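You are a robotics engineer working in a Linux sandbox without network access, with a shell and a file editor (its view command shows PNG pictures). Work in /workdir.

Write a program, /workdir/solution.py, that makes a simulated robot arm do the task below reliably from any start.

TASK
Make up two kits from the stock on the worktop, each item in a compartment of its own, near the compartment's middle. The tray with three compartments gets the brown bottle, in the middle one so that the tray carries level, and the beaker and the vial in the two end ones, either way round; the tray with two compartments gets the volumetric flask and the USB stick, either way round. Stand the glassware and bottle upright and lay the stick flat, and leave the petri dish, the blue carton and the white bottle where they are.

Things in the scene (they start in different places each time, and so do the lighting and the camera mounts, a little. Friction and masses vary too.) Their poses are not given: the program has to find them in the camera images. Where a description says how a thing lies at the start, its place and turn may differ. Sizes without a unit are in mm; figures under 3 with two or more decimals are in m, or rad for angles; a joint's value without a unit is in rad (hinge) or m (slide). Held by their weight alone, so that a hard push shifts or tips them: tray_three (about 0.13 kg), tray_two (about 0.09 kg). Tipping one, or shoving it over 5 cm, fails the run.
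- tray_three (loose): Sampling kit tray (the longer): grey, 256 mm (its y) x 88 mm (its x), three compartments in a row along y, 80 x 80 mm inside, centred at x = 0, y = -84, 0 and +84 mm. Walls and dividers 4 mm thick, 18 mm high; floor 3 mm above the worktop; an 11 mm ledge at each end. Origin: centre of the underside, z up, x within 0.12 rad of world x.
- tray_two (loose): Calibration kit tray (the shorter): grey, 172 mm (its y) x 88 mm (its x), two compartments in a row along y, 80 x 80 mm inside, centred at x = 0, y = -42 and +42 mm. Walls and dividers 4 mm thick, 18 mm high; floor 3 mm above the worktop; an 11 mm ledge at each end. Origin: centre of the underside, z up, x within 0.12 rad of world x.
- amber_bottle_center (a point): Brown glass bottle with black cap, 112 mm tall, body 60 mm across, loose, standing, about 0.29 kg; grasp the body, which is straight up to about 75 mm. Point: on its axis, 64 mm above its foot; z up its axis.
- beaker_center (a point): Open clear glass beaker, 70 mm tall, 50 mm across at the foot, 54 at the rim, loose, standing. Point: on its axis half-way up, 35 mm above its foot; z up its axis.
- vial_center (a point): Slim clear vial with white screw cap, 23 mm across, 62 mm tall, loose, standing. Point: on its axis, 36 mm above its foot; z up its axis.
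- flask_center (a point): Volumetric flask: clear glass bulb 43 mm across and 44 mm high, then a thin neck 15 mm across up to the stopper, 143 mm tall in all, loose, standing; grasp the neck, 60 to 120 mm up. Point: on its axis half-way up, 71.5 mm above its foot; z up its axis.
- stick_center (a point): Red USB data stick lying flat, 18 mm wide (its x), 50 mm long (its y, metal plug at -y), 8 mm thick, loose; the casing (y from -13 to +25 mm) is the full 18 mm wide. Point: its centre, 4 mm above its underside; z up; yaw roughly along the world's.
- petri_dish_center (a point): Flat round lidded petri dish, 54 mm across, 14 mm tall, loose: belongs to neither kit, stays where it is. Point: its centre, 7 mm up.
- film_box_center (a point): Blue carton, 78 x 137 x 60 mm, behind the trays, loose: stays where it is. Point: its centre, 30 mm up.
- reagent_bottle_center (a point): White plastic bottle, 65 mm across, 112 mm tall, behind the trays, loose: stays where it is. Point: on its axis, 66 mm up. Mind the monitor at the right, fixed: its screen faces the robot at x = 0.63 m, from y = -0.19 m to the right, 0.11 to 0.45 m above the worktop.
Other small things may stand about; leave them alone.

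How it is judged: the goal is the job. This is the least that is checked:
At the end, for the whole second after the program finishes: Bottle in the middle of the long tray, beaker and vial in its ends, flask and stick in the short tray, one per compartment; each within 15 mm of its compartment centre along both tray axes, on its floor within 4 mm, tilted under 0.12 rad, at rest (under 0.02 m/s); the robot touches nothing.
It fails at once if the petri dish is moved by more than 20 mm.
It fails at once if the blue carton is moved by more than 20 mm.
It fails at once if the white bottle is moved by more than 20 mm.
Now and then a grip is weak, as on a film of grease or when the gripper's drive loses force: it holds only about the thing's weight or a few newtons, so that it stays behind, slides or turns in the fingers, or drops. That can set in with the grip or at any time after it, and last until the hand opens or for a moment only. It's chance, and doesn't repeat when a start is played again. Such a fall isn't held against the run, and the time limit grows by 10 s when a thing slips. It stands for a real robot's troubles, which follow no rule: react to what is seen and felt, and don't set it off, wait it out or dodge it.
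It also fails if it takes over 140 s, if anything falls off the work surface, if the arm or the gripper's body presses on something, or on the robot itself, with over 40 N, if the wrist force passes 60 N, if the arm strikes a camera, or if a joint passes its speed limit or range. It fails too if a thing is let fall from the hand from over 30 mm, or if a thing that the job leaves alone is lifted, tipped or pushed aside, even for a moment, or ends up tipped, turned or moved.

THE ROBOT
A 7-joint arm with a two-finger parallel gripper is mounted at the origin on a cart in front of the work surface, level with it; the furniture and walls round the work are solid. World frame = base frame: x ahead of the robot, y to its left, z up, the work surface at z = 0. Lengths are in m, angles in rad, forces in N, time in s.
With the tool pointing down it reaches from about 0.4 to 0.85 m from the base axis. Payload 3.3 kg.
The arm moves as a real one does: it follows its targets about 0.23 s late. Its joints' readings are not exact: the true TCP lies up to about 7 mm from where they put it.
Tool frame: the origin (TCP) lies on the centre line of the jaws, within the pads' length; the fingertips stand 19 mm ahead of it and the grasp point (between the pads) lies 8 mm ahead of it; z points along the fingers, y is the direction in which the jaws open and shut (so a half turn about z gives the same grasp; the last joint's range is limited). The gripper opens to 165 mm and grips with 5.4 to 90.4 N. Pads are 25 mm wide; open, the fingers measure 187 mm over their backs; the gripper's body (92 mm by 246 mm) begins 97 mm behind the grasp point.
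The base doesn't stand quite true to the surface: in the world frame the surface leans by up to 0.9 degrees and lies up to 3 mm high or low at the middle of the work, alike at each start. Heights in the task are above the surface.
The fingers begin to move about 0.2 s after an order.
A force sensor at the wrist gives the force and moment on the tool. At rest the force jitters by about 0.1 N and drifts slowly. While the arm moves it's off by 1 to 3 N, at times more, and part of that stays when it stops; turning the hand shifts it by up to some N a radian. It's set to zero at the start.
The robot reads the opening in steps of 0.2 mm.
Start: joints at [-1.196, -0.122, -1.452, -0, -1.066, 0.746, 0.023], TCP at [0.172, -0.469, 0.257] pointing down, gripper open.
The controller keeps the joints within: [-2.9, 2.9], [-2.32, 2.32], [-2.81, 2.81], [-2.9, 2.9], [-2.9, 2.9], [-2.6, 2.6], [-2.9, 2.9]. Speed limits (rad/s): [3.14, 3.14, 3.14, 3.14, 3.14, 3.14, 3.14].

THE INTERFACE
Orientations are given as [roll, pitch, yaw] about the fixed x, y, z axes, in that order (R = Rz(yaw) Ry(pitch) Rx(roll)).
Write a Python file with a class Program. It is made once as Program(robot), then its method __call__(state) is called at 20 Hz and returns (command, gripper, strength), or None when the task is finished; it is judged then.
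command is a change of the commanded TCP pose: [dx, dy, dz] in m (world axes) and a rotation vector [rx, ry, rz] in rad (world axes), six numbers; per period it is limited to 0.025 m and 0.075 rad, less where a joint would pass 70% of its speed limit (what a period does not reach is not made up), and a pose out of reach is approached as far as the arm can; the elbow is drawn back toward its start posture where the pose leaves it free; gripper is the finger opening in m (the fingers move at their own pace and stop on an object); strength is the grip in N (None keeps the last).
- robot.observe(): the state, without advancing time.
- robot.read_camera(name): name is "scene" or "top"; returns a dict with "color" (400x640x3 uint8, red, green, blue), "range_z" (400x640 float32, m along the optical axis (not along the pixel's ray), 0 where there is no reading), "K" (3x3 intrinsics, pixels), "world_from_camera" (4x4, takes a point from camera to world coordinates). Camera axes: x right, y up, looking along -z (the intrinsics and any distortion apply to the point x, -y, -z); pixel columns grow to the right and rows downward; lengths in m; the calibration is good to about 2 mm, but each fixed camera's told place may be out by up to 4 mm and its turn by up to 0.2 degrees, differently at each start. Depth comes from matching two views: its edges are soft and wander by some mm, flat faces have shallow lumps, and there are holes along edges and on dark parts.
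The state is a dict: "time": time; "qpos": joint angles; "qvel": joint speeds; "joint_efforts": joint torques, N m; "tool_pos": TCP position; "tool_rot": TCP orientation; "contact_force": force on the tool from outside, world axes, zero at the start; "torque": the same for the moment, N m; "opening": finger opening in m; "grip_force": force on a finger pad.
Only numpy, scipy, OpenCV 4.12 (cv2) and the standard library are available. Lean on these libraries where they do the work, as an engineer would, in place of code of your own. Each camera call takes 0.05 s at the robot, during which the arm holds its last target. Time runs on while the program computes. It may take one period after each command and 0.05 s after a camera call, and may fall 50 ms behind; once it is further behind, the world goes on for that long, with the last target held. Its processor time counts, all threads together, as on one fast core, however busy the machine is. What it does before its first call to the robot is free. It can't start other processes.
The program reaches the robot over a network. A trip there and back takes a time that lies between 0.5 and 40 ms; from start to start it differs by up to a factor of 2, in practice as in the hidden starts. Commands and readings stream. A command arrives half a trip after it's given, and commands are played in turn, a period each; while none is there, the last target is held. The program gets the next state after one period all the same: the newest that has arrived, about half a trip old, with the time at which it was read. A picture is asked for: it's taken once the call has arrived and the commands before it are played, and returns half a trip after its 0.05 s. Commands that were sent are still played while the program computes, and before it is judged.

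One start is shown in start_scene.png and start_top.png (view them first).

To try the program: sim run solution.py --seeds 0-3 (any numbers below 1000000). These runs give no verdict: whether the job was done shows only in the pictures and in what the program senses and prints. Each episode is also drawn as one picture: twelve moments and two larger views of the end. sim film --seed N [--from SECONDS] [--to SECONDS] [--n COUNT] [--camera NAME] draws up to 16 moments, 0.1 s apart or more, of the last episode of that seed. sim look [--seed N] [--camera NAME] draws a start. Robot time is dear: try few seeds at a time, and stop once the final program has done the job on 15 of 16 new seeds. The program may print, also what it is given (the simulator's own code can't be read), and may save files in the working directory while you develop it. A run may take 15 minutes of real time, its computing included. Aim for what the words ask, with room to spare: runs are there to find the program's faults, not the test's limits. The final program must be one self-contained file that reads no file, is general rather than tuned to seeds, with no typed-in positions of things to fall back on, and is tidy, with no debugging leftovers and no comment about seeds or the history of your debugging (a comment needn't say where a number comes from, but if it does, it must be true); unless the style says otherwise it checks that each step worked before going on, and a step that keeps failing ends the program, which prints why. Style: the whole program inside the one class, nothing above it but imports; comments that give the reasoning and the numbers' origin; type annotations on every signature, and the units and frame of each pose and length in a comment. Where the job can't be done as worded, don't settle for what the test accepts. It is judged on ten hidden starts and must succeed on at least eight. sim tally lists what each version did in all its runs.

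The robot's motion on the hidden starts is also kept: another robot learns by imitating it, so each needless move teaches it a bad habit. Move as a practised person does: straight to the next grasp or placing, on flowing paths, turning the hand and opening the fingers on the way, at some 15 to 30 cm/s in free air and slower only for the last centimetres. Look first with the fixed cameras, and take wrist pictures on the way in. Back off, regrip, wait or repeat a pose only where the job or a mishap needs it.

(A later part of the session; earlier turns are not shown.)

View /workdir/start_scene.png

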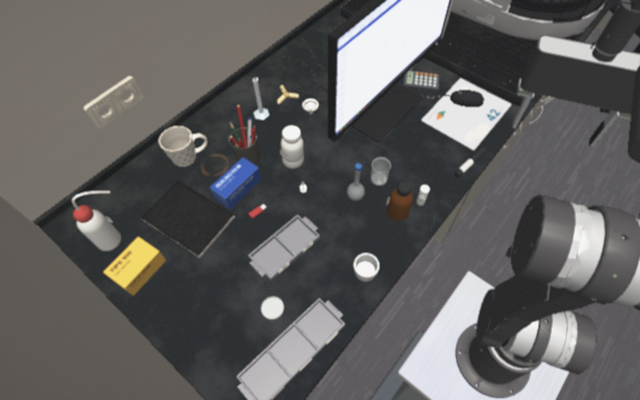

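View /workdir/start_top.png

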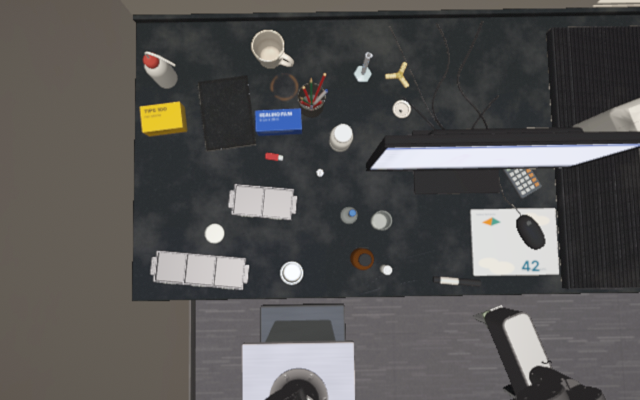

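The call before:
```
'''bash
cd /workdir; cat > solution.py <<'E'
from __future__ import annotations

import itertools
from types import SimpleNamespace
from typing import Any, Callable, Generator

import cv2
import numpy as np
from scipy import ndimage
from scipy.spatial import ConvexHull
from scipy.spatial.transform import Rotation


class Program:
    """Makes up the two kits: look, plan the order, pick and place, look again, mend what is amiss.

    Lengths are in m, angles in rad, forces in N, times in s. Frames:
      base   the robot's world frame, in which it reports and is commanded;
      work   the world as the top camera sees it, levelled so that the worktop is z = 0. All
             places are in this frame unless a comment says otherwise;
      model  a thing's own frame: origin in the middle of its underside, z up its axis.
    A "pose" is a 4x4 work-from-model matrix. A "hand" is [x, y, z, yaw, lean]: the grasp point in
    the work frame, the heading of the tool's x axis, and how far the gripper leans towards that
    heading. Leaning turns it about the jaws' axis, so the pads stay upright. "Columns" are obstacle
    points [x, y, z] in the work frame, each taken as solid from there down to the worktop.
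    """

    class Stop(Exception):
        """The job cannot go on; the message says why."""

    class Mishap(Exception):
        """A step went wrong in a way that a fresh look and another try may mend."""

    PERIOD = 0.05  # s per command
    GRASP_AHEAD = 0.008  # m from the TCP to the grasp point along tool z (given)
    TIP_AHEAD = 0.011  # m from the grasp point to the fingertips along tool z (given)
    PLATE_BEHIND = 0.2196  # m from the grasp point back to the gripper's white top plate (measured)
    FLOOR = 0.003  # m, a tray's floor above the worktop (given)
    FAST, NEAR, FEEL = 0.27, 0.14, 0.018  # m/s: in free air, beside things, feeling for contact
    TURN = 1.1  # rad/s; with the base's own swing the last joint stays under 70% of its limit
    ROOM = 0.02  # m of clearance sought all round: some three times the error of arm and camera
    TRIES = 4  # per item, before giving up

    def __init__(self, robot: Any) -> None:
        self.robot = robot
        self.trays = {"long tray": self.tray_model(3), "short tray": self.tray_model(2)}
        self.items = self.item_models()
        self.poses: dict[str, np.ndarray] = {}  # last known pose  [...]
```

View /workdir/pics/o.png

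```text
seed 0
  long tray [0.4185 0.202  0.    ] up 1.0 n 161 best 0.75 other 0.55
   match 0.77 [-0.008  0.   ]
  short tray [ 0.546  0.187 -0.   ] up 1.0 n 63 best 0.78 other 0.47
   match 0.75 [-0.01  0.  ]
  bottle [ 0.324  -0.2975  0.    ] up 1.0 n 9 best 0.68 other 0.31
  flask [0.471 0.02  0.   ] up 1.0 n 5 best 0.66 other 0.28
  stick [ 0.421 -0.446  0.   ] up 1.0 n 128 best 0.71 other 0.45
  vial [ 0.458 -0.178  0.   ] up 1.0 n 9 best 0.80 other 0.46
  beaker [ 0.544  -0.2665  0.    ] up 1.0 n 20 best 0.79 other 0.53
   match 0.33 [0.0022 0.0015]
[('stick', 4), ('flask', 3), ('beaker', 0), ('bottle', 1), ('vial', 2)] 0.6733410499999999 0.1794522300000001 2889 [array([ 0.1791, -0.4706,  0.0022,  0.0015, -0.0054])]
   stick [ 0.4231 -0.4426  0.0122  2.6016  0.    ] [0.5515 0.2311 0.0152 2.131  0.    ] [0.02] [0.0057] 0.248 0.18 0.012
   flask [0.471  0.02   0.095  2.0903 0.    ] [0.5439 0.1451 0.098  2.1522 0.    ] [0.02] [0.02] 0.179 0.138 0.007
   beaker [ 0.544  -0.2665  0.048   3.1548  0.    ] [0.4085 0.1186 0.051  3.1116 0.    ] [0.02] [0.02] 0.182 0.135 0.009
   bottle [ 0.324  -0.2975  0.056   2.7113  0.    ] [0.4185 0.202  0.059  2.185  0.    ] [0.02] [0.02] 0.148 0.154 0.007
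   vial [ 0.458  -0.178   0.042   2.1459  0.    ] [0.4285 0.2854 0.045  2.1667 0.    ] [0.02] [0.016] 0.151 0.182 0.008
seed 2
  long tray [0.381 0.223 0.   ] up 1.0 n 168 best 0.80 other 0.60
   match 0.8 [-0.003  0.001]
  short tray [0.5475 0.23   0.    ] up 1.0 n 56 best 0.75 other 0.47
   match 0.76 [-0.006  0.002]
  bottle [ 0.5415 -0.021   0.    ] up 1.0 n 8 best 0.76 other 0.30
  flask [ 0.408 -0.292  0.   ] up 1.0 n 4 best 0.70 other 0.29
  stick [ 0.4765 -0.3195  0.    ] up 1.0 n 96 best 0.72 other 0.37
  vial [ 0.5185 -0.254   0.    ] up 1.0 n 18 best 0.78 other 0.45
  beaker [ 0.518 -0.175  0.   ] up 1.0 n 23 best 0.76 other 0.52
   match 0.36 [ 0.0022 -0.0006]
[('stick', 4), ('beaker', 0), ('flask', 3), ('bottle', 1), ('vial', 2)] 0.6370331300000001 0.17791095999999995 2929 [array([ 0.1795, -0.4701,  0.0022, -0.0006, -0.0106])]
   stick [ 0.4778 -0.3157  0.0122  2.8225  0.    ] [0.5446 0.2753 0.0152 2.6682 0.    ] [0.02] [0.0057] 0.25 0.149 0.011
   beaker [ 0.518  -0.175   0.048   2.5033  0.    ] [0.38   0.139  0.051  2.5548 0.    ] [0.02] [0.02] 0.148 0.149 0.008
   flask [ 0.408  -0.292   0.095   2.5204  0.    ] [0.5522 0.1883 0.098  2.5327 0.    ] [0.02] [0.02] 0.179 0.232 0.008
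   bottle [ 0.5415 -0.021   0.056   2.3216  0.    ] [0.381  0.223  0.059  2.2649 0.    ] [0.02] [0.02] 0.182 0.154 0.008
   vial [ 0.5185 -0.254   0.042   2.8423  0.    ] [0.382  0.307  0.045  3.0372 0.    ] [0.02] [0.016] 0.151 0.182 0.009
seed 1
  long tray [ 0.4505  0.2885 -0.    ] up 1.0 n 182 best 0.74 other 0.56
   match 0.77 [ 0.006 -0.004]
  short tray [0.584 0.224 0.   ] up 1.0 n 70 best 0.79 other 0.47
   match 0.74 [ 0.006 -0.005]
  bottle [ 0.463  -0.0465  0.    ] up 1.0 n 8 best 0.70 other 0.30
  flask [ 0.5805 -0.0785  0.    ] up 1.0 n 5 best 0.66 other 0.30
  stick [ 0.466  -0.3895  0.    ] up 1.0 n 96 best 0.81 other 0.38
  vial [ 0.3925 -0.1435  0.    ] up 1.0 n 7 best 0.77 other 0.43
  beaker [ 0.3775 -0.237   0.    ] up 1.0 n 24 best 0.82 other 0.52
   match 0.33 [-0.0013  0.005 ]
[('stick', 3), ('flask', 4), ('bottle', 1), ('vial', 0), ('beaker', 2)] 0.66615731 0.17246610999999978 2987 [array([ 0.1788, -0.4695, -0.0013,  0.005 , -0.0079])]
   stick [ 0.4689 -0.3867  0.0122  2.3317  0.    ] [0.5831 0.184  0.0152 2.04   0.    ] [0.0196] [0.0053] 0.247 0.149 0.025
   flask [ 0.5805 -0.0785  0.095   2.0697  0.    ] [0.5885 0.2658 0.098  2.0033 0.    ] [0.02] [0.02] 0.179 0.138 0.009
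   bottle [ 0.463  -0.0465  0.056   2.104   0.    ] [0.4505 0.2885 0.059  2.1487 0.    ] [0.02] [0.02] 0.182 0.099 0.008
   vial [ 0.3925 -0.1435  0.042   1.8536  0.    ] [0.4568 0.2047 0.045  1.5317 0.    ] [0.02] [0.016] 0.151 0.085 0.007
   beaker [ 0.3775 -0.237   0.048   1.4872  0.    ] [0.4442 0.3723 0.051  1.4954 0.    ] [0.02] [0.02] 0.106 0.188 0.008
seed 3
  long tray [0.517 0.27  0.   ] up 1.0 n 168 best 0.71 other 0.59
   match 0.78 [0.005 0.002]
  short tray [ 0.3745  0.1915 -0.    ] up 1.0 n 70 best 0.80 other 0.56
   match 0.81 [0.004 0.002]
  bottle [ 0.445 -0.107  0.   ] up 1.0 n 8 best 0.73 other 0.31
  flask [ 0.4095 -0.267   0.    ] up 1.0 n 4 best 0.67 other 0.31
  stick [ 0.569  -0.1775  0.    ] up 1.0 n 64 best 0.76 other 0.39
  vial [0.6925 0.015  0.    ] up 1.0 n 9 best 0.74 other 0.48
  beaker [ 0.482 -0.299  0.   ] up 1.0 n 22 best 0.82 other 0.54
   match 0.33 [ 0.0022 -0.0006]
[('beaker', 0), ('stick', 4), ('flask', 3), ('bottle', 1), ('vial', 2)] 0.5994961189999999 0.1666858600000003 3027 [array([ 0.1771, -0.4719,  0.0022, -0.0006, -0.0025])]
   beaker [ 0.482  -0.299   0.048   2.5864  0.    ] [0.5186 0.186  0.051  2.5485 0.    ] [0.02] [0.02] 0.246 0.185 0.01
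   stick [ 0.5701 -0.1736  0.015   2.8716  0.25  ] [0.375  0.2364 0.018  3.8514 0.25  ] [0.02] [0.0034] 0.11 0.065 0.01
   flask [ 0.4095 -0.267   0.095   3.8138  0.    ] [0.3714 0.1496 0.098  3.8371 0.    ] [0.02] [0.02] 0.179 0.232 0.009
   bottle [ 0.445  -0.107   0.056   3.9994  0.    ] [0.517  0.27   0.059  4.0916 0.    ] [0.02] [0.02] 0.182 0.154 0.008
   vial [0.6925 0.015  0.042  4.1007 0.    ] [0.5154 0.354  0.045  4.3684 0.    ] [0.02] [0.016] 0.151 0.182 0.01
  long tray [ 0.4505  0.2885 -0.    ] up 1.0 n 182 best 0.74 other 0.56
   match 0.77 [ 0.006 -0.004]
  short tray [0.584 0.224 0.   ] up 1.0 n 70 best 0.79 other 0.47
   match 0.74 [ 0.006 -0.005]
  bottle [ 0.463  -0.0465  0.    ] up 1.0 n 8 best 0.70 other 0.30
  flask [ 0.5805 -0.0785  0.    ] up 1.0 n 5 best 0.66 other 0.30
  stick [ 0.466  -0.3895  0.    ] up 1.0 n 96 best 0.81 other 0.38
  vial [ 0.3925 -0.1435  0.    ] up 1.0 n 7 best 0.77 other 0.43
  beaker [ 0.3775 -0.237   0.    ] up 1.0 n 24 best 0.82 other 0.52
   match 0.33 [-0.0013  0.005 ]
   match 0.34 [-0.0013  0.005 ]
[ 0.1777 -0.469  -0.0013  0.005  -0.0078] 0.01958698000000003
   match 0.47 [-0.0006  0.0057]
[ 0.5023 -0.2413 -0.0006  0.0057 -0.0063] 0.018611029999999973
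   match 0.46 [-0.0006  0.0064]
[ 0.5009 -0.2412 -0.0006  0.0064 -0.006 ] 0.01940845000000002
   match 0.36 [0.0043 0.0162]
[ 0.6035  0.059   0.0043  0.0162 -0.0063] 0.01966755000000009
   match 0.38 [-0.0048  0.0162]
[ 0.6021  0.0595 -0.0048  0.0162 -0.0051] 0.01904391999999988
   match 0.44 [ 0.0022 -0.002 ]
[ 0.333   0.0288  0.0022 -0.002  -0.0058] 0.019937369999999843
   match 0.5 [-0.0006 -0.0027]
[ 0.3308  0.029  -0.0006 -0.0027 -0.0065] 0.019682330000000192
   match 0.42 [0.0015 0.0008]
[ 0.3024  0.149   0.0015  0.0008 -0.0064] 0.0192113599999999
   match 0.48 [0.0036 0.0008]
[ 0.3032  0.3481  0.0036  0.0008 -0.0059] 0.019433460000000125
   match 0.46 [0.0029 0.0022]
[ 0.4516  0.2496  0.0029  0.0022 -0.0055] 0.019185569999999874
   match 0.42 [-0.0125 -0.0125]
[ 0.4515  0.2483 -0.0125 -0.0125 -0.0058] 0.018514109999999917
   match 0.44 [ 0.0001 -0.0034]
[ 0.602   0.3186  0.0001 -0.0034 -0.0061] 0.01864796000000002
   match 0.43 [-0.0013 -0.0034]
[ 0.601   0.319  -0.0013 -0.0034 -0.0064] 0.01919419000000011
```

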